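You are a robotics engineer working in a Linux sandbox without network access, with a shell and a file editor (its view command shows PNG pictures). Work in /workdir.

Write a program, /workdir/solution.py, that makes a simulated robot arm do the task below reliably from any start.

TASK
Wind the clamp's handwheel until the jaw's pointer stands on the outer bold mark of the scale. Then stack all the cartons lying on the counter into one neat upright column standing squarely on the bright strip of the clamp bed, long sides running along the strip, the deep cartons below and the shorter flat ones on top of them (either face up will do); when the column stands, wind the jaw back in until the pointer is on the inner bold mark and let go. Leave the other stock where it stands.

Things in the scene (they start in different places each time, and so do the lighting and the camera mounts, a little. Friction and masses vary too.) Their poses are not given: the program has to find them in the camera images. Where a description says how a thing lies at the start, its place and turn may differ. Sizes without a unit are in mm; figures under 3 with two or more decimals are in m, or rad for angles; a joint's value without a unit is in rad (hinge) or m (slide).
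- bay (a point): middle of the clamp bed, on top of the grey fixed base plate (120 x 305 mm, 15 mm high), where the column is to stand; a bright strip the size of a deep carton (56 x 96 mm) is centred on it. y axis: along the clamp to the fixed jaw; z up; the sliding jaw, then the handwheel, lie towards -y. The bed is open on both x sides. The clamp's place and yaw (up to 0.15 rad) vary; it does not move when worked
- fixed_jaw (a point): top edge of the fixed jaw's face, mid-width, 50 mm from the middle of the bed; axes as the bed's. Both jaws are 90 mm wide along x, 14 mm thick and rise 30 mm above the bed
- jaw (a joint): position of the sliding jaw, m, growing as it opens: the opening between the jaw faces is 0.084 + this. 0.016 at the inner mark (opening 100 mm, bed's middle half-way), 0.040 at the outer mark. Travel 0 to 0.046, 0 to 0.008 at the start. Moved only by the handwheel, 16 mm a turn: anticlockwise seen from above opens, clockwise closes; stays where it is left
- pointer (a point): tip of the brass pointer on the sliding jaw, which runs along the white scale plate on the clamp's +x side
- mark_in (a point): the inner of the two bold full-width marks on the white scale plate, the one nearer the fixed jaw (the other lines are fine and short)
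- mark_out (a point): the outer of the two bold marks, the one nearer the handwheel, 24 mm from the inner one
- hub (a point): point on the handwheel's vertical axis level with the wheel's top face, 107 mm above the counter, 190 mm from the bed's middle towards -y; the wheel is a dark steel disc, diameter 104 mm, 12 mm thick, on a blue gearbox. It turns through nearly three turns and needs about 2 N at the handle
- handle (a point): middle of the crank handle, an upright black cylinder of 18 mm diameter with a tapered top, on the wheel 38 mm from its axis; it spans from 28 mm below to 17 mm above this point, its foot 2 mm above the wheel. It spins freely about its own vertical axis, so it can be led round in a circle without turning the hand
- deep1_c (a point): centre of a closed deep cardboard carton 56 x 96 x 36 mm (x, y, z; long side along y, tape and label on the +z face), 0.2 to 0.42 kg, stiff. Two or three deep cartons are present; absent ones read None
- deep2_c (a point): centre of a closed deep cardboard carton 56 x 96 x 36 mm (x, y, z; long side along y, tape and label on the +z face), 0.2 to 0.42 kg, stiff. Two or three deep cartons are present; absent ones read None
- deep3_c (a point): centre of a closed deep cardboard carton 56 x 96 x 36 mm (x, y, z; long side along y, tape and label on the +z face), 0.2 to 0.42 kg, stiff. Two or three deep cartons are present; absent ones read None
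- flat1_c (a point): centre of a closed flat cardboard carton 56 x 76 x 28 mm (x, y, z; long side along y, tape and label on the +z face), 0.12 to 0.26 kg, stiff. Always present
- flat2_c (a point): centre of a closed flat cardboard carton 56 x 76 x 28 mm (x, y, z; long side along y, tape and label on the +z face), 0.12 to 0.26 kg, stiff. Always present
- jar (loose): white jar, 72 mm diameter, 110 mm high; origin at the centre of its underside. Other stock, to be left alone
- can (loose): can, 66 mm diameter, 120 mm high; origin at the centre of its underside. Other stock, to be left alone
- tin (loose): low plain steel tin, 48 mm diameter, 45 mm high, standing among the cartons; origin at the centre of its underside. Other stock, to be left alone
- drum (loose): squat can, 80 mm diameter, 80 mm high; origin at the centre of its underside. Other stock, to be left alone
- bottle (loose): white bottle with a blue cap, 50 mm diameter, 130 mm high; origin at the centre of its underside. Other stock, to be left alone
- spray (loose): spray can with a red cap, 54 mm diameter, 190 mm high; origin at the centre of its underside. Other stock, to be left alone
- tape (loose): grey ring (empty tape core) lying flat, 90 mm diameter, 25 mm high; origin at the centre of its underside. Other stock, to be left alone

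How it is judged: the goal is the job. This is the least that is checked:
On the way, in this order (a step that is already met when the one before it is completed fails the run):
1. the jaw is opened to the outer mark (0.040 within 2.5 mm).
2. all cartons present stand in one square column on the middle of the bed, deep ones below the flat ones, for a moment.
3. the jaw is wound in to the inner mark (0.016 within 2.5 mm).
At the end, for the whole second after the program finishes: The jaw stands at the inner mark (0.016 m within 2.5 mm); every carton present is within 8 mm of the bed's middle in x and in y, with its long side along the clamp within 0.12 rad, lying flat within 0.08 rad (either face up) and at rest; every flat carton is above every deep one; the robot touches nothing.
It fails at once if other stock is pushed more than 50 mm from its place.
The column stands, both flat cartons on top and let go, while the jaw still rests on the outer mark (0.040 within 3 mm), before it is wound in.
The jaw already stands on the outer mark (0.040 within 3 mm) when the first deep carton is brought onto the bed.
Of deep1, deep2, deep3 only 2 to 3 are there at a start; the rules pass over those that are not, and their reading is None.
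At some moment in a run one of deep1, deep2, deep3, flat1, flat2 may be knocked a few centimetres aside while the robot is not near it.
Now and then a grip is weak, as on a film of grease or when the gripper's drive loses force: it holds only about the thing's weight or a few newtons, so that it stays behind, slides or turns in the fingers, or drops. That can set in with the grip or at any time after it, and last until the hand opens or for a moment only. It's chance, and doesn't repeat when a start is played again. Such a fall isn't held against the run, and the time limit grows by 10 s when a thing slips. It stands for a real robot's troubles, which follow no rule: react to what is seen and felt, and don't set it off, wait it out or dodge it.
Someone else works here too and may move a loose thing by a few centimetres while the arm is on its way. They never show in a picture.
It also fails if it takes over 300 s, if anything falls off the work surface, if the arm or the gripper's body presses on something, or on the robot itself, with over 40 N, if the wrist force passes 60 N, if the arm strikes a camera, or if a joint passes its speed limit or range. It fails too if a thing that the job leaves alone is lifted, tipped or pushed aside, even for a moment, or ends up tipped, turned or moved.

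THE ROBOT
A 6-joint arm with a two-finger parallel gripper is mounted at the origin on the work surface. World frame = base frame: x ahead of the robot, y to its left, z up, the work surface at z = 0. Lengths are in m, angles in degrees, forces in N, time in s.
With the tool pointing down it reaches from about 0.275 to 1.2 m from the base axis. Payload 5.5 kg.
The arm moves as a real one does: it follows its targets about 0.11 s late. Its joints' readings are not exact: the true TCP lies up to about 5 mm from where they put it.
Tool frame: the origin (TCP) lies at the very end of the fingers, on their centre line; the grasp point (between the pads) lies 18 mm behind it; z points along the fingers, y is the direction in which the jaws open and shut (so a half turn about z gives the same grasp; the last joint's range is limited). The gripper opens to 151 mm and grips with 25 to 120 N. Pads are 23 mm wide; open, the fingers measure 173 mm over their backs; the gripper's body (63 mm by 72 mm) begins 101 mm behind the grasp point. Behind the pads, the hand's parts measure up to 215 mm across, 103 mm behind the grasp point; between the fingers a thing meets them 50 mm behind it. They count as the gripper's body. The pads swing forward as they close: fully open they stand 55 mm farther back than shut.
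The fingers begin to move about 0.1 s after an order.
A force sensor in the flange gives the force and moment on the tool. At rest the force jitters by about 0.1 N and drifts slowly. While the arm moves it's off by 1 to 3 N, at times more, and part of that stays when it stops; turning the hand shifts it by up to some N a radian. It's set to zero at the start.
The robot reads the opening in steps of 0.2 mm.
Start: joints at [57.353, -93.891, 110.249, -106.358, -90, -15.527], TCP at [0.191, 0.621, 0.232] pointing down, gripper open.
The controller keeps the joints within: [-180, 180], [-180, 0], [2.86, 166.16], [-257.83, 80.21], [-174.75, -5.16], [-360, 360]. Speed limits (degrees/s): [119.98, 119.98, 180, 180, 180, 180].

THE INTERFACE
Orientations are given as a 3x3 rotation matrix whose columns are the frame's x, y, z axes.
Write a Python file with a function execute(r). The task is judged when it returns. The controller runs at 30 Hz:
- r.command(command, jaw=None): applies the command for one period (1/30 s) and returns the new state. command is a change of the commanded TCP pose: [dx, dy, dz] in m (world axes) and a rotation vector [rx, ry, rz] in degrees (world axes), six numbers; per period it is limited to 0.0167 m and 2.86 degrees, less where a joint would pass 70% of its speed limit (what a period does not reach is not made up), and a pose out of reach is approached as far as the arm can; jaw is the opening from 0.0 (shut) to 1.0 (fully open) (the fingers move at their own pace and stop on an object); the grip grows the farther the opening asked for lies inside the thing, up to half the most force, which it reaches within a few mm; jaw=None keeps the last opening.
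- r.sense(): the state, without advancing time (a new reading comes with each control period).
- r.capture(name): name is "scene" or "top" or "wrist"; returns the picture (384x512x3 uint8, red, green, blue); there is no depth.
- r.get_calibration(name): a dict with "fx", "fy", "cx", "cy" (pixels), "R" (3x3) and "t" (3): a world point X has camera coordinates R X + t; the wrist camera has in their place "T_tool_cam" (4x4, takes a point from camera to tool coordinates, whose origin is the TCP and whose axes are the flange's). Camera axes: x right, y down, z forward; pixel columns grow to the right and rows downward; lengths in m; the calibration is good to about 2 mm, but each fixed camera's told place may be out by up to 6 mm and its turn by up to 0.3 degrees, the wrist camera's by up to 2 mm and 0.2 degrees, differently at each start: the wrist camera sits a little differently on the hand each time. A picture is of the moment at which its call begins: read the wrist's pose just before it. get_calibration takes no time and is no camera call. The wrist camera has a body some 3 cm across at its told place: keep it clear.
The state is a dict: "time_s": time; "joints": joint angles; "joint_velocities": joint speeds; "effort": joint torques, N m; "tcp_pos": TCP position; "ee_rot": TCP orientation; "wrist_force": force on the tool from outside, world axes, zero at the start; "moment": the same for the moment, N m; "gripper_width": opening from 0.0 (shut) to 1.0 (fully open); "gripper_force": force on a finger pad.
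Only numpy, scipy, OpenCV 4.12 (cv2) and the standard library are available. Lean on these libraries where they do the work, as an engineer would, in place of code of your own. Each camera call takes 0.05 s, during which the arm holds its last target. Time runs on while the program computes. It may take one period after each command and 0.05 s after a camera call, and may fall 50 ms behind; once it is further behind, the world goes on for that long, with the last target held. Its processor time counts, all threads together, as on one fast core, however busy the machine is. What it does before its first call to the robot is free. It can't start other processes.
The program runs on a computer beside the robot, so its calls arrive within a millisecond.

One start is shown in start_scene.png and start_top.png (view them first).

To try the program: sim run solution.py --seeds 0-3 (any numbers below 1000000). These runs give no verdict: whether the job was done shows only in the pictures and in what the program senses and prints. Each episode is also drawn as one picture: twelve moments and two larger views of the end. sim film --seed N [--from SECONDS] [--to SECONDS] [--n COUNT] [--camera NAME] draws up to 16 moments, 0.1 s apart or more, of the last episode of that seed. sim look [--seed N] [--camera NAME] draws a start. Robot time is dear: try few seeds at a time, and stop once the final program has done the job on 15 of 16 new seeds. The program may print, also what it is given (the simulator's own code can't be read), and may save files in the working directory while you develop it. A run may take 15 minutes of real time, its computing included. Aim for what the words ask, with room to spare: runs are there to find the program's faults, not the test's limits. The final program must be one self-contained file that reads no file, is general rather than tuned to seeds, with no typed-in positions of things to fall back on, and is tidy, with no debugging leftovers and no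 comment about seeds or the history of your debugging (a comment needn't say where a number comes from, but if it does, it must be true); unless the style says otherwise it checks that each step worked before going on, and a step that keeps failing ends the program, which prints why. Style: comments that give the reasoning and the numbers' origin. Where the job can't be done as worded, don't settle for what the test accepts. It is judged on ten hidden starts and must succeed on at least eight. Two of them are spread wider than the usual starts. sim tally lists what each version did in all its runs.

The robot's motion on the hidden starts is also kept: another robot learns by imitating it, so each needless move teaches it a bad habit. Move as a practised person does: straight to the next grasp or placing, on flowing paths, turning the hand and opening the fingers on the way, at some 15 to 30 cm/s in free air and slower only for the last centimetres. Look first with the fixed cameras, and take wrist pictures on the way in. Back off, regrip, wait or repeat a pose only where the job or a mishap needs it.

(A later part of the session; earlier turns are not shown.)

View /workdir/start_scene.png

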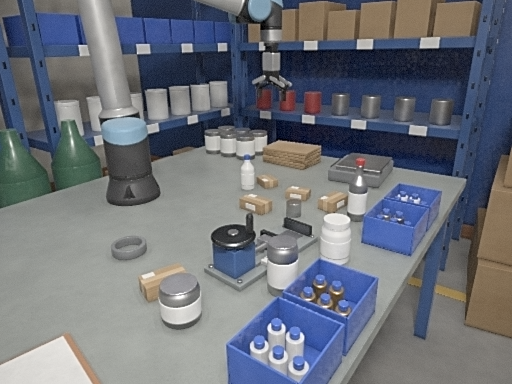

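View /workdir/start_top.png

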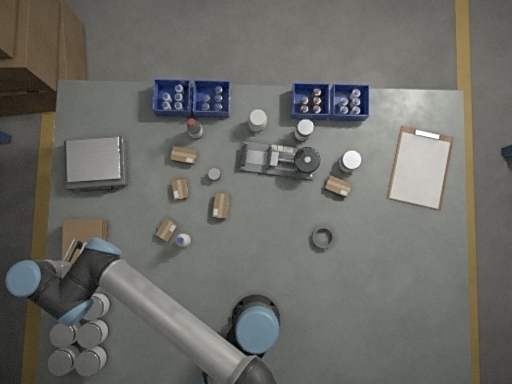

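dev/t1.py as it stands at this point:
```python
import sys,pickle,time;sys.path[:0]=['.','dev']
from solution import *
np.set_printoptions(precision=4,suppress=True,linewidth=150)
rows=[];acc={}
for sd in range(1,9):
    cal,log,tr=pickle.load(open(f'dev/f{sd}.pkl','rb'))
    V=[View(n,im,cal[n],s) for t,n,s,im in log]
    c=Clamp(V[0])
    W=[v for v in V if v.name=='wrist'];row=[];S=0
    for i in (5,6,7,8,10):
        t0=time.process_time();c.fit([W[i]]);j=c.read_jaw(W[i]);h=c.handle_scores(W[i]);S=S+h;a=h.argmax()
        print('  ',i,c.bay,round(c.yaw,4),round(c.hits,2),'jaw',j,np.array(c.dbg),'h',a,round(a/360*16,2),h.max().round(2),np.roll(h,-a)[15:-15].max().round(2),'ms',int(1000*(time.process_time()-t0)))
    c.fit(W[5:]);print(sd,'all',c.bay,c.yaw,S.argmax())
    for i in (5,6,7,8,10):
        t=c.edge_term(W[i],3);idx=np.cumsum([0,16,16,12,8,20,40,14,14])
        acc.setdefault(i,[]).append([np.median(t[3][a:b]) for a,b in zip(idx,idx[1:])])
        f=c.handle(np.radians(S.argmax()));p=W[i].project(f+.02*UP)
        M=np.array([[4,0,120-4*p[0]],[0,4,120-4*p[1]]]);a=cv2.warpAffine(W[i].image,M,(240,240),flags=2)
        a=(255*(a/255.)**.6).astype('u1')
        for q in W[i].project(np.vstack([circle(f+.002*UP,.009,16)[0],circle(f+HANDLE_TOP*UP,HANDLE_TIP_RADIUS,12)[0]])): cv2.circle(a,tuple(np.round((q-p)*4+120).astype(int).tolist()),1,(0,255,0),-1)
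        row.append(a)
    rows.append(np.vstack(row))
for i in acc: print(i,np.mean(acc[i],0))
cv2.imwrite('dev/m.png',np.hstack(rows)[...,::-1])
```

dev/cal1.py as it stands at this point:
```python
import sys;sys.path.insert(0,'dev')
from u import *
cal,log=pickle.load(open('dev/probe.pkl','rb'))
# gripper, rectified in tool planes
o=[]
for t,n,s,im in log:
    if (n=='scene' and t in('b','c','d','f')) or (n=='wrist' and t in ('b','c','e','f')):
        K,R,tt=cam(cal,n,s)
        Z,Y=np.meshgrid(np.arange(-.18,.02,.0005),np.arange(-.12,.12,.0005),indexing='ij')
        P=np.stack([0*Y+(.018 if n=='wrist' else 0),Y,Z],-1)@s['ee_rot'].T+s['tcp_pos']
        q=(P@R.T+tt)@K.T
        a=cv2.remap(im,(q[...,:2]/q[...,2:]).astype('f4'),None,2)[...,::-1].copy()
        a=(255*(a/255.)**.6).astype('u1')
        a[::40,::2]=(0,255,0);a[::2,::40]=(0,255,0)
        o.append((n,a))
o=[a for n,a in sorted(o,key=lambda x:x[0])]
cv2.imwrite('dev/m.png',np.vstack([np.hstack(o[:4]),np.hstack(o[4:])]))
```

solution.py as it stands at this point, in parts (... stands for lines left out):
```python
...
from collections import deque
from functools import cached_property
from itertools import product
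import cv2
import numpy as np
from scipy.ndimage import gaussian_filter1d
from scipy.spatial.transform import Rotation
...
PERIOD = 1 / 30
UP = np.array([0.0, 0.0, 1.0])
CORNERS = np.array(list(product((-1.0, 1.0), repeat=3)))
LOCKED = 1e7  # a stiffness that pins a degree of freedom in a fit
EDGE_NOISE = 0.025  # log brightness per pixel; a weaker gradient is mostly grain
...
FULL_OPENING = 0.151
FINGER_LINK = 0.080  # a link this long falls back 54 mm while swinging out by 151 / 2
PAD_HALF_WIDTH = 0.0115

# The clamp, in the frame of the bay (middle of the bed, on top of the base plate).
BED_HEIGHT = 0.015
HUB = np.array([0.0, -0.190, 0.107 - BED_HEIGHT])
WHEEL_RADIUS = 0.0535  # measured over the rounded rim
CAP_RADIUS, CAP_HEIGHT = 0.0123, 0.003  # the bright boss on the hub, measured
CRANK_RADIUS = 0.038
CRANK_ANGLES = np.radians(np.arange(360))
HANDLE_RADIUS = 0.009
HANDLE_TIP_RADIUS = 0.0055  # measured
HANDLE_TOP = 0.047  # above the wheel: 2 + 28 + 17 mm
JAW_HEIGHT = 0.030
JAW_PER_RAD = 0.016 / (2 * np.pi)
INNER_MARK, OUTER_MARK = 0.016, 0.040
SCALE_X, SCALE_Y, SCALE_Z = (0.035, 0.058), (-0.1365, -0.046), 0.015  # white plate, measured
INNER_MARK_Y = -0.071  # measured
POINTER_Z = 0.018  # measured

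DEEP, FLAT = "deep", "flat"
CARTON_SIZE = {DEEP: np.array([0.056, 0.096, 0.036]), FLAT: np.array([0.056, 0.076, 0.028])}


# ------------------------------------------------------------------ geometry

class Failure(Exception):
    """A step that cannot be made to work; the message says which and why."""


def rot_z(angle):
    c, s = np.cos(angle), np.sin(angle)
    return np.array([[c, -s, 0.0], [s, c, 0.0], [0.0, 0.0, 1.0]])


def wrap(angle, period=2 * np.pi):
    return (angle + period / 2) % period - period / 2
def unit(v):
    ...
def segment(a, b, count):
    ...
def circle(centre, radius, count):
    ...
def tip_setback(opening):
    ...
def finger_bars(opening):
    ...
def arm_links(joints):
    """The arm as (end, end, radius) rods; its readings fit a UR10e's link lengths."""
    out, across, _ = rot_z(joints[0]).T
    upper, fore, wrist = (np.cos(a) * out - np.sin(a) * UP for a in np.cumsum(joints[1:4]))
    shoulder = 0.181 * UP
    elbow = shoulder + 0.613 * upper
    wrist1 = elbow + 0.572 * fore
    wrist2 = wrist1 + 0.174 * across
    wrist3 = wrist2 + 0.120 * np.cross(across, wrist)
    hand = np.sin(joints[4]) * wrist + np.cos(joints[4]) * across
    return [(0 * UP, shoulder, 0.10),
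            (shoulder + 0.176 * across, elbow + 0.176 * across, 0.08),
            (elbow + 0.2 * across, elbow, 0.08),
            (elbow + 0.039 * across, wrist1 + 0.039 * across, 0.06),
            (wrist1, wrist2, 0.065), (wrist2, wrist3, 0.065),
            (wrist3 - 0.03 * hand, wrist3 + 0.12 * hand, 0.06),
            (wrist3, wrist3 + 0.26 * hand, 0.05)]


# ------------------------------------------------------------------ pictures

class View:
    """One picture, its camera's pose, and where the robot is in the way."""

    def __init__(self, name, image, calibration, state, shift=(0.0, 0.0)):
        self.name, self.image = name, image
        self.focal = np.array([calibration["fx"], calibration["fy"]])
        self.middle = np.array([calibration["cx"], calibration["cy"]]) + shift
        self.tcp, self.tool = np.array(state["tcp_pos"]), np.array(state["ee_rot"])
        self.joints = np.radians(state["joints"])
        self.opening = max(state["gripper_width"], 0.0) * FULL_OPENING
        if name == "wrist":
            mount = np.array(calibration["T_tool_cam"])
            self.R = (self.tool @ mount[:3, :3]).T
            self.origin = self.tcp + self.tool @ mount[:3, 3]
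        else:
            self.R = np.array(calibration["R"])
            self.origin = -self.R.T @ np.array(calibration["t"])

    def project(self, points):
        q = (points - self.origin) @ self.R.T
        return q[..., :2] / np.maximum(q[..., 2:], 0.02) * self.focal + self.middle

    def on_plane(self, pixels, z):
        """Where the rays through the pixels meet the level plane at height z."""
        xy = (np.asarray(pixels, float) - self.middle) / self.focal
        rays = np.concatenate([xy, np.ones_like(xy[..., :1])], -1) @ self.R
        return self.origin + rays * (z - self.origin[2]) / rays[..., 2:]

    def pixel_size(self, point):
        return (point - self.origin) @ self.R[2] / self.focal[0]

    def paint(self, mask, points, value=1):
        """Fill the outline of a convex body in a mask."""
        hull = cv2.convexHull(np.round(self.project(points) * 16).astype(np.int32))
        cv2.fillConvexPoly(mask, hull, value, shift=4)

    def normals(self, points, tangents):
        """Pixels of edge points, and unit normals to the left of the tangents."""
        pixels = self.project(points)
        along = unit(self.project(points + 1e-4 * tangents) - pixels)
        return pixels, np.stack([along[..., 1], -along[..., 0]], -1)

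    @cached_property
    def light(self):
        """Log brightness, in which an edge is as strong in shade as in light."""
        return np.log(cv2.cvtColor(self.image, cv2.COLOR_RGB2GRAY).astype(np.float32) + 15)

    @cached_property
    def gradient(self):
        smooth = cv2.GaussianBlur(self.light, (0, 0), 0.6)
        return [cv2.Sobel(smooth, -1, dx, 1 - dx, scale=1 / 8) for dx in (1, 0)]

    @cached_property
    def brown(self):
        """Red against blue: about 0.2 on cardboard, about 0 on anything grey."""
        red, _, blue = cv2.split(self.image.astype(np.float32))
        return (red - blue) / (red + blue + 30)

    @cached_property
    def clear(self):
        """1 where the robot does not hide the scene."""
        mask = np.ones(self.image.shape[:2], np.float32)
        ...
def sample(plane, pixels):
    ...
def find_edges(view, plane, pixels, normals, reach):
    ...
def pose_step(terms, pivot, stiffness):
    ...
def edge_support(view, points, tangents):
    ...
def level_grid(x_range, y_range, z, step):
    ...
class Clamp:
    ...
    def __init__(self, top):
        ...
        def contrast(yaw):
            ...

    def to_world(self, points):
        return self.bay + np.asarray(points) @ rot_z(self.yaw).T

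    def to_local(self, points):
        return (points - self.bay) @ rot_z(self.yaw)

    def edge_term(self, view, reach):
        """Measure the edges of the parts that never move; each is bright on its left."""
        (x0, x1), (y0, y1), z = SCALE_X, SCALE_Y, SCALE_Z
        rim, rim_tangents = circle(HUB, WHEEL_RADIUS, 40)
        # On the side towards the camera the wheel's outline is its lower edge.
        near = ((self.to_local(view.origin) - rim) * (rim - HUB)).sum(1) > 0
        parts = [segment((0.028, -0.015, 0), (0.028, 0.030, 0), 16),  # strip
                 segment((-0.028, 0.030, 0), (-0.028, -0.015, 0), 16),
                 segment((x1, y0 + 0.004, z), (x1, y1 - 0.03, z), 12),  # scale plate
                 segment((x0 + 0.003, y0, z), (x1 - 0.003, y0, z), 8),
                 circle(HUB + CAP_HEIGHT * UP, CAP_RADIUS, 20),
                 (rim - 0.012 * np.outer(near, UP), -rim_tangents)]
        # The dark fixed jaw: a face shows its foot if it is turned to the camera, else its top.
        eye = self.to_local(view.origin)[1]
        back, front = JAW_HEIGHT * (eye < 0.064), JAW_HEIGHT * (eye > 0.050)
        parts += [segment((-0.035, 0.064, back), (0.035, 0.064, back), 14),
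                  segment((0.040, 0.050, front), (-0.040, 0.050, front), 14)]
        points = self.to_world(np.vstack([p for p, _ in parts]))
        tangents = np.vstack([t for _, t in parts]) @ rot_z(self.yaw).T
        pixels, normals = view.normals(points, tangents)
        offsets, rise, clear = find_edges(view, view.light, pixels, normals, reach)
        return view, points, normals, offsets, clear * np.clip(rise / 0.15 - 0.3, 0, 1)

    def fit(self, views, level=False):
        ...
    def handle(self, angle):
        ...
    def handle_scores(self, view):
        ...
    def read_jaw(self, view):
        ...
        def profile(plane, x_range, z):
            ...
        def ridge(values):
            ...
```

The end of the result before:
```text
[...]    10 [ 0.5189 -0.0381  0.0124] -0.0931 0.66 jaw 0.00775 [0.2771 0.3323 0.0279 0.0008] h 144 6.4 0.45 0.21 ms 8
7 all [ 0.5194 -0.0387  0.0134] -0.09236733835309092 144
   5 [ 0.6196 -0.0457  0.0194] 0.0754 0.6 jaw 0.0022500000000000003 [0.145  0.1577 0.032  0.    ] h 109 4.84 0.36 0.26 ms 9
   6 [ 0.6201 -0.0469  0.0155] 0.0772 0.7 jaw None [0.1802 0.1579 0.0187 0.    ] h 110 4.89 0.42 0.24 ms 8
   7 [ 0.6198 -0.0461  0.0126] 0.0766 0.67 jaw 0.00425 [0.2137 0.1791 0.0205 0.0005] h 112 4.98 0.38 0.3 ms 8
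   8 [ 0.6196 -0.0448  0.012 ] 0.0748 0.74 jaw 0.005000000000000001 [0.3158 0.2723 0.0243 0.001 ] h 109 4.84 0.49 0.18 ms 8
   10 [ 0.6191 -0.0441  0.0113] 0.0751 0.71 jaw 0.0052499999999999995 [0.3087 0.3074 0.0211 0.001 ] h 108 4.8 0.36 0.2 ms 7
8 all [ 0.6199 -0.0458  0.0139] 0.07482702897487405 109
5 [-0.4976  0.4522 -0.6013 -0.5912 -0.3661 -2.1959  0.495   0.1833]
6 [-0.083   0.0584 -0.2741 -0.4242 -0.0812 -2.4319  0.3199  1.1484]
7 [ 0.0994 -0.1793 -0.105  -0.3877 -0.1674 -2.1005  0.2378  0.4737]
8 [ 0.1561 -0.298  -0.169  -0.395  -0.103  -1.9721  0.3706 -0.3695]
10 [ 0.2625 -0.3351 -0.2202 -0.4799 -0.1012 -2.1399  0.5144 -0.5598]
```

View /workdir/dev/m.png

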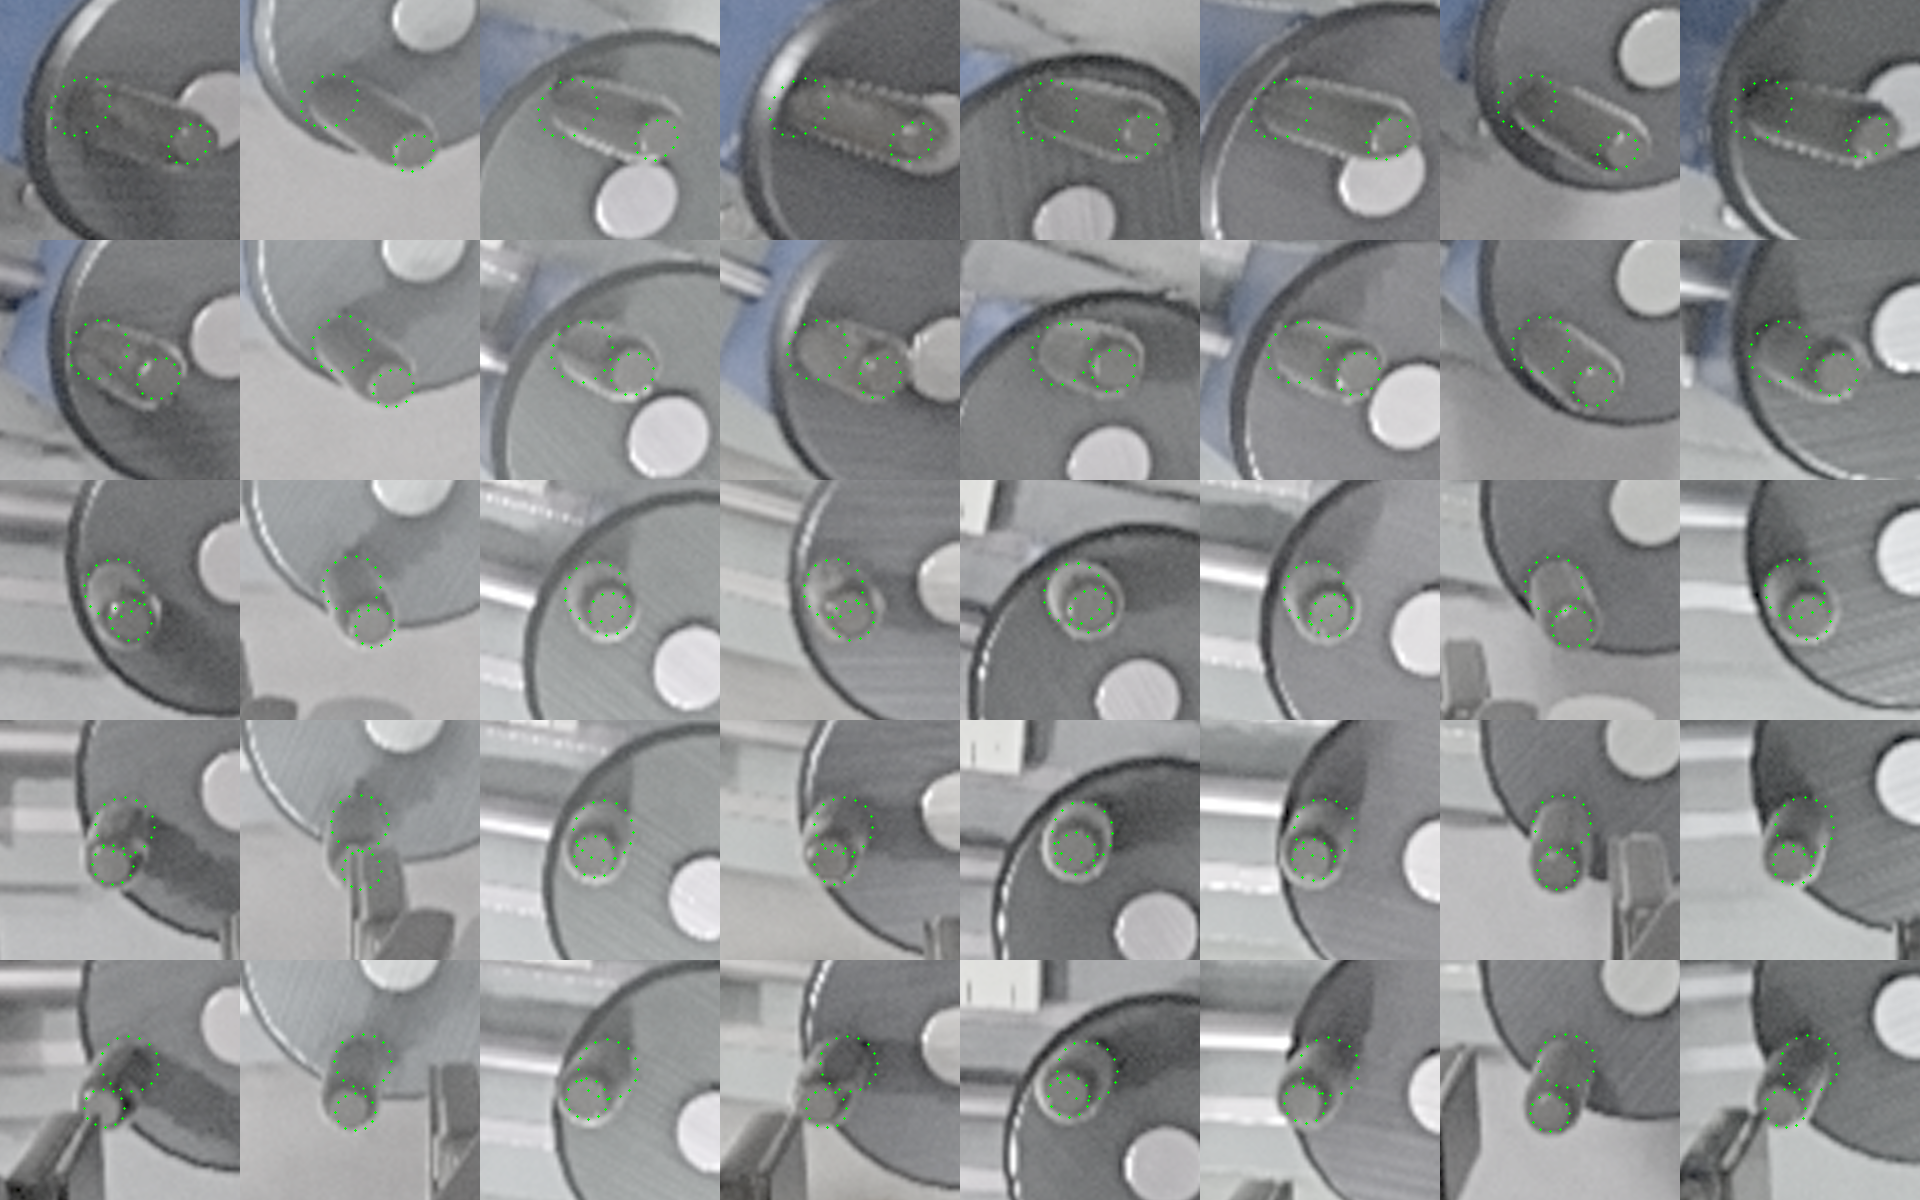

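```bash
cd /workdir; cat > dev/ed.py <<'E'
def ed(f,*pairs):
    import glob
    p=glob.glob(f'/workdir/dev/p/{f}*')[0];s=open(p).read()
    for a,b in zip(pairs[::2],pairs[1::2]):
        if isinstance(a,tuple):
            i=s.index(a[0]);j=s.index(a[1],i) if a[1] else len(s);s=s[:i]+b+s[j:]
        else:
            assert s.count(a)==1,(s.count(a),a);s=s.replace(a,b)
    open(p,'w').write(s)
    open('/workdir/solution.py','w').write(''.join(open(q).read() for q in sorted(glob.glob('/workdir/dev/p/*.py'))))
E
cat > dev/p/40_things.py <<'E'


# ------------------------------------------------------------------ other stock

class Stock:
    """A thing to keep clear of, taken as an upright cylinder."""

    def __init__(self, name, xy):
        self.name, self.xy = name, xy
        self.radius, self.height = STOCK_SIZE[name]

    def surface(self):
        rings = [circle((*self.xy, z), self.radius, 28)[0]
                 for z in np.arange(self.height, -0.005, -0.010)]
        return np.vstack(rings + [circle((*self.xy, self.height), self.radius / 2, 10)[0]])

    def track(self, view):
        """Follow it in a wrist picture, in case it has been moved."""
        lid = view.project(circle((*self.xy, self.height), self.radius, 16)[0])
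        if sample(view.clear, lid).mean() < 0.85:
            return
        x, y = self.xy
        reach = self.radius + 0.055
        grid = level_grid((x - reach, x + reach), (y - reach, y + reach), self.height, 0.0015)
        score = stock_scores(view, self.name, grid)
        score[np.linalg.norm(grid[..., :2] - self.xy, axis=-1) > 0.05] = 0
        if score.max() > 0.55:
            self.xy = grid.reshape(-1, 3)[score.argmax(), :2]


def stock_scores(view, name, grid):
    """How well the top of a piece of stock fits at each point of a level grid (up to 1)."""
    step = grid[1, 0, 0] - grid[0, 0, 0]
    pixels = view.project(grid)
    clear = sample(view.clear, pixels)
    radius = STOCK_SIZE[name][0]
    half = int(radius / step) + 3
    dx, dy = np.mgrid[-half:half + 1, -half:half + 1] * step
    distance = np.hypot(dx, dy)
    if name in ("bottle", "spray"):  # a spot of the cap's colour, with none of it around
        red, green, blue = (sample(c, pixels) for c in cv2.split(view.image.astype(np.float32)))
        tint = (blue - red) / (blue + red + 30) / 0.2 if name == "bottle" else (
            (red - green) / (red + green + 30) / 0.1 - 1.5)
        spot, around = distance < 0.011, (distance > 0.021) & (distance < 0.030)
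        return cv2.filter2D(np.clip(tint, 0, 1), -1,
                            spot / spot.sum() - 2 * around / around.sum()) * clear
    # Grey on grey: edges of either sign that run round a circle of the right size.
    light = cv2.GaussianBlur(sample(view.light, pixels), (0, 0), 0.7)
    gx, gy = np.gradient(light * view.pixel_size(grid.mean((0, 1))) / step)
    weight = clear / (gx ** 2 + gy ** 2 + EDGE_NOISE ** 2)
    ring = np.exp(-0.5 * ((distance - LID_RADIUS[name]) / (0.7 * step)) ** 2)
    ring, twice = ring / ring.sum(), 2 * np.arctan2(dy, dx)
    return (cv2.filter2D((gx ** 2 - gy ** 2) * weight, -1, ring * np.cos(twice))
            + cv2.filter2D(2 * gx * gy * weight, -1, ring * np.sin(twice)))


def find_stock(top, clamp):
    """Place each piece of stock in the top picture, the surest first."""
    grids = {name: level_grid(*WORK_AREA, height, 0.003)
             for name, (_, height) in STOCK_SIZE.items()}
    scores = {name: stock_scores(top, name, grid) for name, grid in grids.items()}
    # The blue bins at the back are full of round things that are not in the way.
    bins = cv2.morphologyEx((top.brown < -0.15).astype(np.uint8), cv2.MORPH_CLOSE, np.ones((15, 15)))
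    free = 1 - cv2.morphologyEx(bins, cv2.MORPH_OPEN, np.ones((15, 15))).astype(np.float32)
    top.paint(free, clamp.surface(), 0)
    pixels = {name: top.project(grid) for name, grid in grids.items()}
    stock = []
    while scores:
        scores = {name: score * sample(free, pixels[name]) for name, score in scores.items()}
        name = max(scores, key=lambda n: scores[n].max() + (n not in LID_RADIUS))
        score = scores.pop(name)
        if score.max() > 0.25:
            stock.append(Stock(name, grids[name].reshape(-1, 3)[score.argmax(), :2]))
            stock[-1].score = score.max()
            top.paint(free, stock[-1].surface(), 0)
    return stock


# ------------------------------------------------------------------ cartons

def box_surface(low, high, step=0.008):
    """Points on the faces of an axis-aligned box."""
    axes = [np.linspace(a, b, int((b - a) / step) + 2) for a, b in zip(low, high)]
    points = np.stack(np.meshgrid(*axes), -1).reshape(-1, 3)
    return points[((points == low) | (points == high)).any(1)]


class Carton:
    def __init__(self, kind, centre, axes):
        self.kind, self.centre, self.axes = kind, np.asarray(centre, float), axes

    @property
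    def size(self):
        return CARTON_SIZE[self.kind]

    def corners(self, margin=0.0):
        return self.centre + (CORNERS * (self.size / 2 + margin)) @ self.axes.T

    def surface(self):
        return self.centre + box_surface(-self.size / 2, self.size / 2) @ self.axes.T

    def outline(self, view):
        """Points on the edges that bound it in a view, their pixels and inward normals."""
        half, eye = self.size / 2, (view.origin - self.centre) @ self.axes
        parts = []
        for k, a, b in product(range(3), (-1, 1), (-1, 1)):
            i, j = (k + 1) % 3, (k + 2) % 3
            if (a * eye[i] > half[i]) != (b * eye[j] > half[j]):  # one face seen, one not
                ends = np.zeros((2, 3))
                ends[:, i], ends[:, j], ends[:, k] = a, b, (-0.88, 0.88)
                parts.append(segment(*(ends * half), int(self.size[k] / 0.004)))
        points = self.centre + np.vstack([p for p, _ in parts]) @ self.axes.T
        pixels, normals = view.normals(points, np.vstack([t for _, t in parts]) @ self.axes.T)
        inward = np.sign(((view.project(self.centre) - pixels) * normals).sum(1, keepdims=True))
        return points, pixels, normals * inward

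    def fitted(self, sights, stiffness, reaches=(0.014, 0.006, 0.003)):
        """A copy moved so that its outline lies where grey turns to brown.

        sights: (view, mask of the pixels in which this carton's outline could show).
        """
        carton = self
        for reach in reaches:
            terms = []
            for view, free in sights:
                points, pixels, normals = carton.outline(view)
                offsets, rise, _ = find_edges(view, view.brown, pixels, normals,
                                              max(2, round(reach / view.pixel_size(self.centre))))
                usable = sample(free, pixels + offsets[:, None] * normals) > 0.99
                terms.append((view, points, normals, offsets,
                              usable * np.clip(rise / 0.04 - 0.7, 0, 1)))
            step = pose_step(terms, carton.centre, stiffness)
            carton = Carton(self.kind, carton.centre + step[:3],
                            Rotation.from_rotvec(step[3:]).as_matrix() @ carton.axes)
        return carton

    def agreement(self, view, free):
        """Overlap over union with the cardboard seen there, and the share of it in view."""
        shape = np.zeros(free.shape, np.uint8)
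        view.paint(shape, self.corners())
        whole = cv2.contourArea(cv2.convexHull(view.project(self.corners()).astype(np.float32)))
        near = np.zeros_like(shape)
        view.paint(near, self.corners(0.015))
        x, y, w, h = cv2.boundingRect(near)
        shape, near, free, card = (m[y:y + h, x:x + w] > 0
                                   for m in (shape, near, free, view.cardboard))
        shape, card = shape & free, card & free & near
        filled = np.zeros(shape.shape, np.uint8)
        if (shape & card).any():  # the hull fills in the white labels
            inside = cv2.findNonZero((shape & card).astype(np.uint8))
            cv2.fillConvexPoly(filled, cv2.convexHull(inside), 1)
        return (shape & (filled > 0)).sum() / max((shape | card).sum(), 1), shape.sum() / whole


def cardboard_patches(view, free, z, least_area):
    """Centre and heading of each patch of cardboard, taken to lie at height z."""
    mask = cv2.morphologyEx(view.cardboard * (free > 0), cv2.MORPH_OPEN, np.ones((3, 3)))
    (x0, x1), (y0, y1) = WORK_AREA
    patches = []
    for contour in cv2.findContours(mask, cv2.RETR_EXTERNAL, cv2.CHAIN_APPROX_SIMPLE)[0]:
        rim = view.on_plane(contour[:, 0], z)[:, :2].astype(np.float32)
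        box = cv2.minAreaRect(rim)
        (x, y), (a, b), angle = box
        if cv2.contourArea(rim) > least_area and x0 < x < x1 and y0 < y < y1:
            patches.append((np.array([x, y, z]), np.radians(angle + 90 * (a > b))))
    return patches


def lying_flat(kind, xy, yaw, floor=0.0):
    return Carton(kind, (xy[0], xy[1], floor + CARTON_SIZE[kind][2] / 2), rot_z(yaw))
E
cd dev; python3 - <<'E'
from ed import ed
ed('10',"WHEEL_RADIUS = 0.0535  # measured over the rounded rim","WHEEL_RADIUS = 0.052",
"0.076, 0.028])}\n",'''0.076, 0.028])}
SLIDING = (3, 3, LOCKED, LOCKED, LOCKED, 0.5)  # fit stiffness of a carton that lies level

# Radius and height of the other stock; radius of the circle seen on its top (measured).
STOCK_SIZE = {"jar": (0.036, 0.110), "can": (0.033, 0.120), "tin": (0.024, 0.045),
              "drum": (0.040, 0.080), "bottle": (0.025, 0.130), "spray": (0.027, 0.190),
              "tape": (0.045, 0.025)}
LID_RADIUS = {"jar": 0.032, "can": 0.030, "tin": 0.022, "drum": 0.036, "tape": 0.045}
WORK_AREA = (0.18, 0.90), (-0.62, 0.62)  # x and y range of the counter that is searched
''')
ed('30',("        rim, rim_tangents =","        parts = ["),"        rim, rim_tangents = circle(HUB - 0.006 * UP, WHEEL_RADIUS, 40)  # widest at mid-height\n",
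"(rim - 0.012 * np.outer(near, UP), -rim_tangents)","(rim, -rim_tangents)",
"find_edges(view, view.light,","find_edges(view, view.grey,","np.clip(rise / 0.15 - 0.3, 0, 1)","np.clip(rise / 18 - 0.3, 0, 1)",
"    def edge_term",'''    def solids(self):
        """Its parts as (low, high) boxes: base plate, fixed jaw, and the sliding jaw's travel."""
        return [((-0.060, -0.237, -BED_HEIGHT), (0.060, 0.068, 0.0)),
                ((-0.045, 0.050, 0.0), (0.045, 0.064, JAW_HEIGHT)),
                ((-0.045, -0.150, 0.0), (0.045, -0.058, JAW_HEIGHT)),
                ((SCALE_X[0], SCALE_Y[0], 0.0), (SCALE_X[1], SCALE_Y[1], SCALE_Z)),
                ((-0.048, -0.238, 0.0), (0.048, -0.142, HUB[2]))]

    def surface(self):
        sweep = [circle(HUB + z * UP, radius, 36)[0]
                 for z, radius in [(0, WHEEL_RADIUS), (0.016, 0.047), (0.032, 0.047),
                                   (HANDLE_TOP, 0.047), (HANDLE_TOP, 0.03)]]
        return self.to_world(np.vstack([box_surface(*s) for s in self.solids()] + sweep))

    def edge_term''')
ed('20',("    @cached_property\n    def light","    @cached_property\n    def gradient"),'''    @cached_property
    def grey(self):
        return cv2.cvtColor(self.image, cv2.COLOR_RGB2GRAY).astype(np.float32)

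    @cached_property
    def light(self):
        """Log brightness, in which an edge is as strong in shade as in light."""
        return np.log(self.grey + 15)

''',"        return (red - blue) / (red + blue + 30)\n",'''        # The cameras blur colour more than brightness; dividing like by like keeps edges put.
        tint = (red - blue) / cv2.GaussianBlur(red + blue + 30, (0, 0), 1.2)
        return tint - np.clip(np.median(tint[:280:8, ::8]), -0.04, 0.04)  # the light's own cast

    @cached_property
    def cardboard(self):
        red, green, blue = cv2.split(self.image.astype(np.int16))
        return ((self.brown > 0.10) & (4 * (green - blue) > red - blue)).astype(np.uint8)  # not red
''')
E
cd ..; python3 dev/t1.py | cut -c1-140
cat > dev/t2.py <<'E'
import sys,pickle,time;sys.path[:0]=['.','dev']
from solution import *
np.set_printoptions(precision=3,suppress=True,linewidth=150)
cal,log=pickle.load(open('dev/probe.pkl','rb'));o=[]
for sd in range(24):
    v=View('top',cv2.imread(f'dev/looks/top_{sd}.png')[...,::-1].copy(),cal['top'],log[0][2])
    t0=time.process_time();c=Clamp(v);st=find_stock(v,c);t1=time.process_time()
    a=cv2.resize(v.image,None,fx=2,fy=2,interpolation=2)
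    def dr(P,col): cv2.polylines(a,[cv2.convexHull(np.round(v.project(P)*2+.5).astype('i4'))],True,col)
    free=v.clear.copy()
    for s in st: dr(s.surface(),(0,255,0));cv2.putText(a,s.name,tuple((v.project(np.r_[s.xy,0])*2+18).astype(int).tolist()),0,.45,(255,255,0));v.paint(free,s.surface(),0)
    dr(c.surface(),(0,255,255));res=[]
    for p,yaw in cardboard_patches(v,free,.02,.0012):
        f=[lying_flat(k,p,yaw).fitted([(v,free)],SLIDING) for k in(DEEP,FLAT)];sc=[x.agreement(v,free) for x in f]
        res.append('%.2f/%.2f(%.1f)'%(sc[0][0],sc[1][0],sc[0][1]));k=int(sc[1][0]>sc[0][0]);dr(f[k].corners(),[(255,0,0),(0,0,255)][k])
    print(sd,int((t1-t0)*1e3),' '.join('%s %.2f'%(s.name,s.score) for s in st),*res)
    o.append(a[160:600,200:840,::-1])
cv2.imwrite('dev/m.png',np.vstack([np.hstack(o[i*3+12:i*3+15]) for i in range(4)]))
E
python3 dev/t2.py
```

View /workdir/dev/m.png

```text
   5 [ 0.5669 -0.1305  0.0159] 0.0216 0.86 jaw 0.00425 [ 0.3409  0.3094  0.0264 -0.0005] h 110 4.89 0.35 0.24 ms 22
   6 [ 0.5668 -0.13    0.0164] 0.0214 0.93 jaw 0.0052499999999999995 [0.3211 0.3212 0.0243 0.    ] h 108 4.8 0.33 0.27 ms 20
   7 [ 0.5669 -0.1299  0.015 ] 0.0188 0.96 jaw 0.005000000000000001 [0.3084 0.3352 0.023  0.0005] h 110 4.89 0.51 0.23 ms 19
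   8 [ 0.5671 -0.1293  0.0142] 0.0162 0.91 jaw 0.0055 [0.2892 0.3357 0.0239 0.0008] h 109 4.84 0.31 0.22 ms 19
   10 [ 0.567  -0.1289  0.0136] 0.0155 0.91 jaw 0.0055 [0.3093 0.3309 0.0238 0.001 ] h 108 4.8 0.29 0.21 ms 19
1 all [ 0.5671 -0.1298  0.0156] 0.01784915974851004 109
   5 [0.4338 0.0617 0.0184] 0.1316 0.89 jaw 0.006 [0.2488 0.2216 0.0207 0.0003] h 148 6.58 0.44 0.3 ms 14
   6 [0.4335 0.061  0.017 ] 0.1313 0.92 jaw None [0.2405 0.219  0.0184 0.0005] h 149 6.62 0.34 0.22 ms 14
   7 [0.4329 0.0608 0.0162] 0.133 0.92 jaw None [0.2492 0.2288 0.0178 0.001 ] h 151 6.71 0.39 0.21 ms 14
   8 [0.4328 0.061  0.015 ] 0.1318 0.91 jaw None [0.2456 0.216  0.0198 0.0015] h 154 6.84 0.21 0.2 ms 14
   10 [0.4328 0.0612 0.0149] 0.1318 0.91 jaw 0.00625 [0.2313 0.2234 0.0218 0.0018] h 151 6.71 0.4 0.23 ms 21
2 all [0.4331 0.0608 0.0163] 0.1321088766780251 151
   5 [0.4661 0.0674 0.0163] -0.1256 0.91 jaw None [0.2352 0.2453 0.0183 0.0003] h 68 3.02 0.39 0.21 ms 17
   6 [0.4656 0.0663 0.0144] -0.1262 0.94 jaw None [0.2663 0.2553 0.0194 0.0005] h 67 2.98 0.48 0.22 ms 16
   7 [0.4654 0.0661 0.0135] -0.1284 0.99 jaw 0.0027500000000000007 [0.2737 0.2641 0.0219 0.0008] h 68 3.02 0.59 0.23 ms 17
   8 [0.4654 0.0663 0.0128] -0.1298 0.94 jaw 0.002999999999999999 [0.2931 0.2842 0.0248 0.001 ] h 68 3.02 0.35 0.26 ms 18
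   10 [0.4654 0.0664 0.0126] -0.131 0.94 jaw 0.0027500000000000007 [0.312  0.2767 0.0246 0.0013] h 67 2.98 0.38 0.23 ms 17
3 all [0.4657 0.0662 0.0143] -0.12902594285521418 68
   5 [ 0.6232 -0.131   0.0167] -0.1295 0.76 jaw 0.0032499999999999994 [0.1429 0.1254 0.029  0.    ] h 105 4.67 0.45 0.21 ms 18
   6 [ 0.623  -0.1318  0.0142] -0.1287 0.97 jaw 0.00425 [ 0.1661  0.1509  0.0245 -0.0005] h 105 4.67 0.42 0.24 ms 18
   7 [ 0.6229 -0.1308  0.0125] -0.131 0.96 jaw 0.0045000000000000005 [0.2282 0.1968 0.0228 0.    ] h 106 4.71 0.38 0.28 ms 15
   8 [ 0.6227 -0.1294  0.0124] -0.1318 0.88 jaw 0.0052499999999999995 [0.2987 0.2836 0.024  0.0005] h 105 4.67 0.41 0.22 ms 14
   10 [ 0.6226 -0.1283  0.0128] -0.1323 0.92 jaw 0.004750000000000001 [0.3587 0.2588 0.0253 0.0015] h 289 12.84 0.26 0.21 ms 14
4 all [ 0.6231 -0.1301  0.0161] -0.13074589618480717 105
   5 [0.4561 0.1029 0.0144] -0.0703 0.93 jaw 0.0002500000000000002 [ 0.3149  0.3272  0.0286 -0.0005] h 41 1.82 0.45 0.23 ms 13
   6 [0.4557 0.1029 0.0141] -0.0704 0.9 jaw 0.0010000000000000009 [0.3106 0.3099 0.026  0.    ] h 42 1.87 0.54 0.28 ms 16
   7 [0.4554 0.103  0.013 ] -0.0709 0.88 jaw 0.0014999999999999996 [0.3147 0.2936 0.0234 0.0005] h 45 2.0 0.62 0.21 ms 14
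   8 [0.4556 0.1034 0.0142] -0.0719 0.88 jaw 0.002 [0.2904 0.3314 0.0253 0.0015] h 44 1.96 0.62 0.26 ms 16
   10 [0.4555 0.1036 0.0138] -0.0721 0.87 jaw 0.0017499999999999998 [0.2659 0.3131 0.0254 0.0018] h 43 1.91 0.51 0.24 ms 18
5 all [0.4557 0.1033 0.0149] -0.07125196376432395 43
   5 [ 0.5513 -0.0602  0.0188] -0.038 0.96 jaw 0.0032499999999999994 [ 0.3059  0.2777  0.0228 -0.0003] h 79 3.51 0.46 0.27 ms 11
   6 [ 0.5508 -0.0606  0.0174] -0.0379 0.93 jaw 0.0034999999999999996 [0.2815 0.2553 0.0207 0.0003] h 80 3.56 0.41 0.25 ms 13
   7 [ 0.5505 -0.0606  0.0158] -0.0396 0.95 jaw 0.0032499999999999994 [0.2998 0.2635 0.0209 0.0008] h 81 3.6 0.59 0.23 ms 12
   8 [ 0.5504 -0.0602  0.015 ] -0.0411 0.9 jaw 0.0032499999999999994 [0.3287 0.3004 0.0228 0.0008] h 74 3.29 0.38 0.29 ms 9
   10 [ 0.5503 -0.0599  0.0149] -0.0416 0.88 jaw 0.0032499999999999994 [0.3047 0.2912 0.0244 0.0015] h 80 3.56 0.37 0.32 ms 10
6 all [ 0.5508 -0.0605  0.0172] -0.040149916976882735 80
   5 [ 0.5199 -0.0384  0.0177] -0.0852 0.98 jaw 0.00575 [ 0.2701  0.2925  0.0212 -0.0003] h 142 6.31 0.47 0.16 ms 9
   6 [ 0.5195 -0.0389  0.0163] -0.0868 0.92 jaw 0.006500000000000001 [0.277  0.3252 0.0206 0.    ] h 142 6.31 0.54 0.25 ms 9
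   7 [ 0.5192 -0.0389  0.0146] -0.089 0.91 jaw 0.006750000000000001 [0.2935 0.3089 0.0224 0.0003] h 147 6.53 0.52 0.22 ms 9
   8 [ 0.519  -0.0385  0.0134] -0.09 0.9 jaw 0.006999999999999999 [0.2769 0.2977 0.0245 0.0008] h 145 6.44 0.51 0.21 ms 9
   10 [ 0.519  -0.0382  0.0132] -0.0912 0.88 jaw 0.006999999999999999 [0.2811 0.3226 0.0239 0.0008] h 144 6.4 0.46 0.21 ms 10
7 all [ 0.5195 -0.0388  0.0154] -0.08941857402059672 142
   5 [ 0.6197 -0.046   0.0189] 0.0806 0.84 jaw 0.0034999999999999996 [0.1435 0.1568 0.0293 0.    ] h 110 4.89 0.34 0.25 ms 10
   6 [ 0.6201 -0.0467  0.0165] 0.0787 0.95 jaw None [0.1802 0.1581 0.0178 0.0003] h 110 4.89 0.42 0.24 ms 14
   7 [ 0.62   -0.0462  0.0146] 0.0778 0.96 jaw None [0.2125 0.1832 0.0196 0.0008] h 122 5.42 0.32 0.22 ms 10
   8 [ 0.6197 -0.0453  0.0132] 0.0771 0.93 jaw 0.005000000000000001 [0.3152 0.274  0.0218 0.001 ] h 109 4.84 0.47 0.2 ms 10
   10 [ 0.6193 -0.0444  0.0124] 0.0774 0.93 jaw 0.004750000000000001 [0.3065 0.3059 0.0211 0.0013] h 109 4.84 0.35 0.21 ms 10
8 all [ 0.62   -0.0462  0.0161] 0.0778886018009093 109
5 [-0.2272  0.4592  0.1311  0.2032 -0.0774  0.0717  1.0526  0.156 ]
6 [ 0.0486  0.2433  0.2969  0.0527 -0.0815  0.1265 -0.0235  1.4585]
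7 [ 0.1019  0.0842  0.3096 -0.1792  0.0768 -0.1361 -0.3976  1.1156]
8 [ 0.0795  0.0321  0.1702 -0.452   0.0696 -0.266  -0.2653  1.0199]
10 [ 0.138   0.022   0.0901 -0.5784  0.0606 -0.2583 -0.3951  0.6601]
0 256 bottle 0.60 spray 0.51 can 0.94 drum 0.93 tin 0.79 jar 0.77 tape 0.56 0.69/0.73(1.1) 0.69/0.74(1.1) 0.72/0.75(1.1) 0.51/0.64(1.1)
1 289 bottle 0.77 spray 0.63 can 0.96 drum 0.92 tin 0.91 jar 0.80 tape 0.73 0.69/0.68(1.1) 0.51/0.65(1.1) 0.65/0.72(1.1) 0.67/0.72(1.1) 0.47/0.61(1.1)
2 214 bottle 0.63 spray 0.28 tin 0.90 can 0.89 drum 0.83 jar 0.80 tape 0.61 0.68/0.77(1.1) 0.49/0.63(1.1) 0.46/0.59(1.1) 0.74/0.63(1.1) 0.65/0.72(1.1)
3 208 bottle 0.59 can 0.89 drum 0.82 tin 0.69 tape 0.67 jar 0.64 0.64/0.74(1.1) 0.63/0.57(1.1) 0.42/0.51(1.1) 0.43/0.55(1.1)
4 218 bottle 0.68 spray 0.47 can 0.93 drum 0.93 tape 0.79 tin 0.75 jar 0.75 0.45/0.58(1.1) 0.43/0.56(1.1) 0.65/0.70(1.1) 0.63/0.68(1.1)
5 206 bottle 0.69 spray 0.57 can 0.88 jar 0.87 drum 0.72 tin 0.67 tape 0.50 0.48/0.61(1.1) 0.66/0.70(1.1) 0.62/0.57(1.1) 0.61/0.69(1.1)
6 210 bottle 0.66 spray 0.37 drum 0.90 can 0.89 jar 0.81 tin 0.81 tape 0.69 0.48/0.57(1.1) 0.38/0.49(1.1) 0.53/0.60(1.1) 0.36/0.45(1.1) 0.52/0.61(1.1)
7 207 bottle 0.72 spray 0.38 can 0.93 drum 0.90 tin 0.88 jar 0.84 tape 0.66 0.70/0.70(1.1) 0.69/0.70(1.1) 0.51/0.63(1.1) 0.45/0.57(1.1) 0.66/0.55(1.1)
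8 200 bottle 0.64 spray 0.51 can 0.94 tin 0.91 drum 0.86 jar 0.73 tape 0.72 0.65/0.74(1.1) 0.64/0.68(1.1) 0.48/0.63(1.1) 0.52/0.65(1.1) 0.64/0.67(1.1)
9 211 bottle 0.61 spray 0.35 can 0.93 drum 0.86 tin 0.85 jar 0.78 tape 0.61 0.42/0.51(1.1) 0.42/0.54(1.1) 0.62/0.68(1.1) 0.61/0.68(1.1) 0.60/0.67(1.1)
10 218 bottle 0.65 spray 0.35 drum 0.93 can 0.89 jar 0.86 tin 0.69 tape 0.62 0.52/0.60(1.1) 0.52/0.60(1.1) 0.38/0.48(1.1) 0.53/0.61(1.1) 0.37/0.47(1.1)
11 224 bottle 0.79 spray 0.41 can 0.90 tin 0.79 tape 0.77 jar 0.75 drum 0.63 0.52/0.65(1.1) 0.70/0.75(1.1) 0.49/0.62(1.1) 0.65/0.70(1.1) 0.66/0.69(1.1)
12 219 bottle 0.75 spray 0.29 drum 0.95 tin 0.89 can 0.85 jar 0.84 tape 0.72 0.68/0.70(1.1) 0.61/0.65(1.1) 0.65/0.73(1.1) 0.44/0.55(1.1) 0.48/0.61(1.1)
13 225 bottle 0.52 spray 0.32 tin 0.95 drum 0.94 can 0.93 jar 0.84 tape 0.64 0.53/0.59(1.1) 0.53/0.58(1.1) 0.39/0.50(1.1) 0.58/0.62(1.1)
14 226 bottle 0.73 spray 0.49 drum 0.92 jar 0.92 can 0.89 tin 0.87 tape 0.62 0.65/0.65(1.1) 0.66/0.74(1.1) 0.62/0.69(1.1) 0.45/0.47(1.1) 0.47/0.60(1.1)
15 241 bottle 0.69 drum 0.95 tin 0.94 can 0.93 jar 0.88 tape 0.71 0.60/0.64(1.1) 0.39/0.49(1.1) 0.56/0.64(1.1)
16 214 bottle 0.79 spray 0.41 drum 0.92 can 0.92 jar 0.86 tin 0.71 tape 0.70 0.66/0.69(1.1) 0.67/0.63(1.1) 0.50/0.62(1.1) 0.50/0.63(1.1) 0.67/0.71(1.1)
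17 209 bottle 0.56 spray 0.43 can 0.88 drum 0.86 jar 0.75 tin 0.72 tape 0.48 0.54/0.66(1.1) 0.54/0.56(1.1) 0.39/0.48(1.1) 0.53/0.62(1.1)
18 206 bottle 0.84 spray 0.42 can 0.94 drum 0.94 tin 0.87 jar 0.83 tape 0.69 0.48/0.61(1.1) 0.63/0.68(1.1) 0.66/0.71(1.1) 0.65/0.69(1.1) 0.49/0.62(1.1)
19 226 bottle 0.64 drum 0.96 can 0.94 tin 0.90 jar 0.79 tape 0.67 0.56/0.62(1.1) 0.40/0.50(1.1) 0.60/0.65(1.1) 0.36/0.45(1.1)
20 246 bottle 0.79 spray 0.45 can 0.93 tin 0.90 drum 0.87 jar 0.82 tape 0.72 0.50/0.64(1.1) 0.51/0.60(1.1) 0.50/0.62(1.1) 0.71/0.68(1.1)
21 229 bottle 0.53 tin 0.90 can 0.89 jar 0.72 drum 0.70 tape 0.51 0.45/0.52(1.1) 0.43/0.47(1.1)
22 237 bottle 0.72 can 0.91 drum 0.91 tin 0.90 jar 0.89 tape 0.63 0.63/0.67(1.1) 0.49/0.62(1.1) 0.45/0.57(1.1) 0.60/0.53(1.1)
Traceback (most recent call last):
  File "/workdir/dev/t2.py", line 7, in <module>
    t0=time.process_time();c=Clamp(v);st=find_stock(v,c);t1=time.process_time()
                             ~~~~~^^^
  File "/workdir/solution.py", line 297, in __init__
    raise Failure("the handwheel is not to be seen in the top picture")
solution.Failure: the handwheel is not to be seen in the top picture
```

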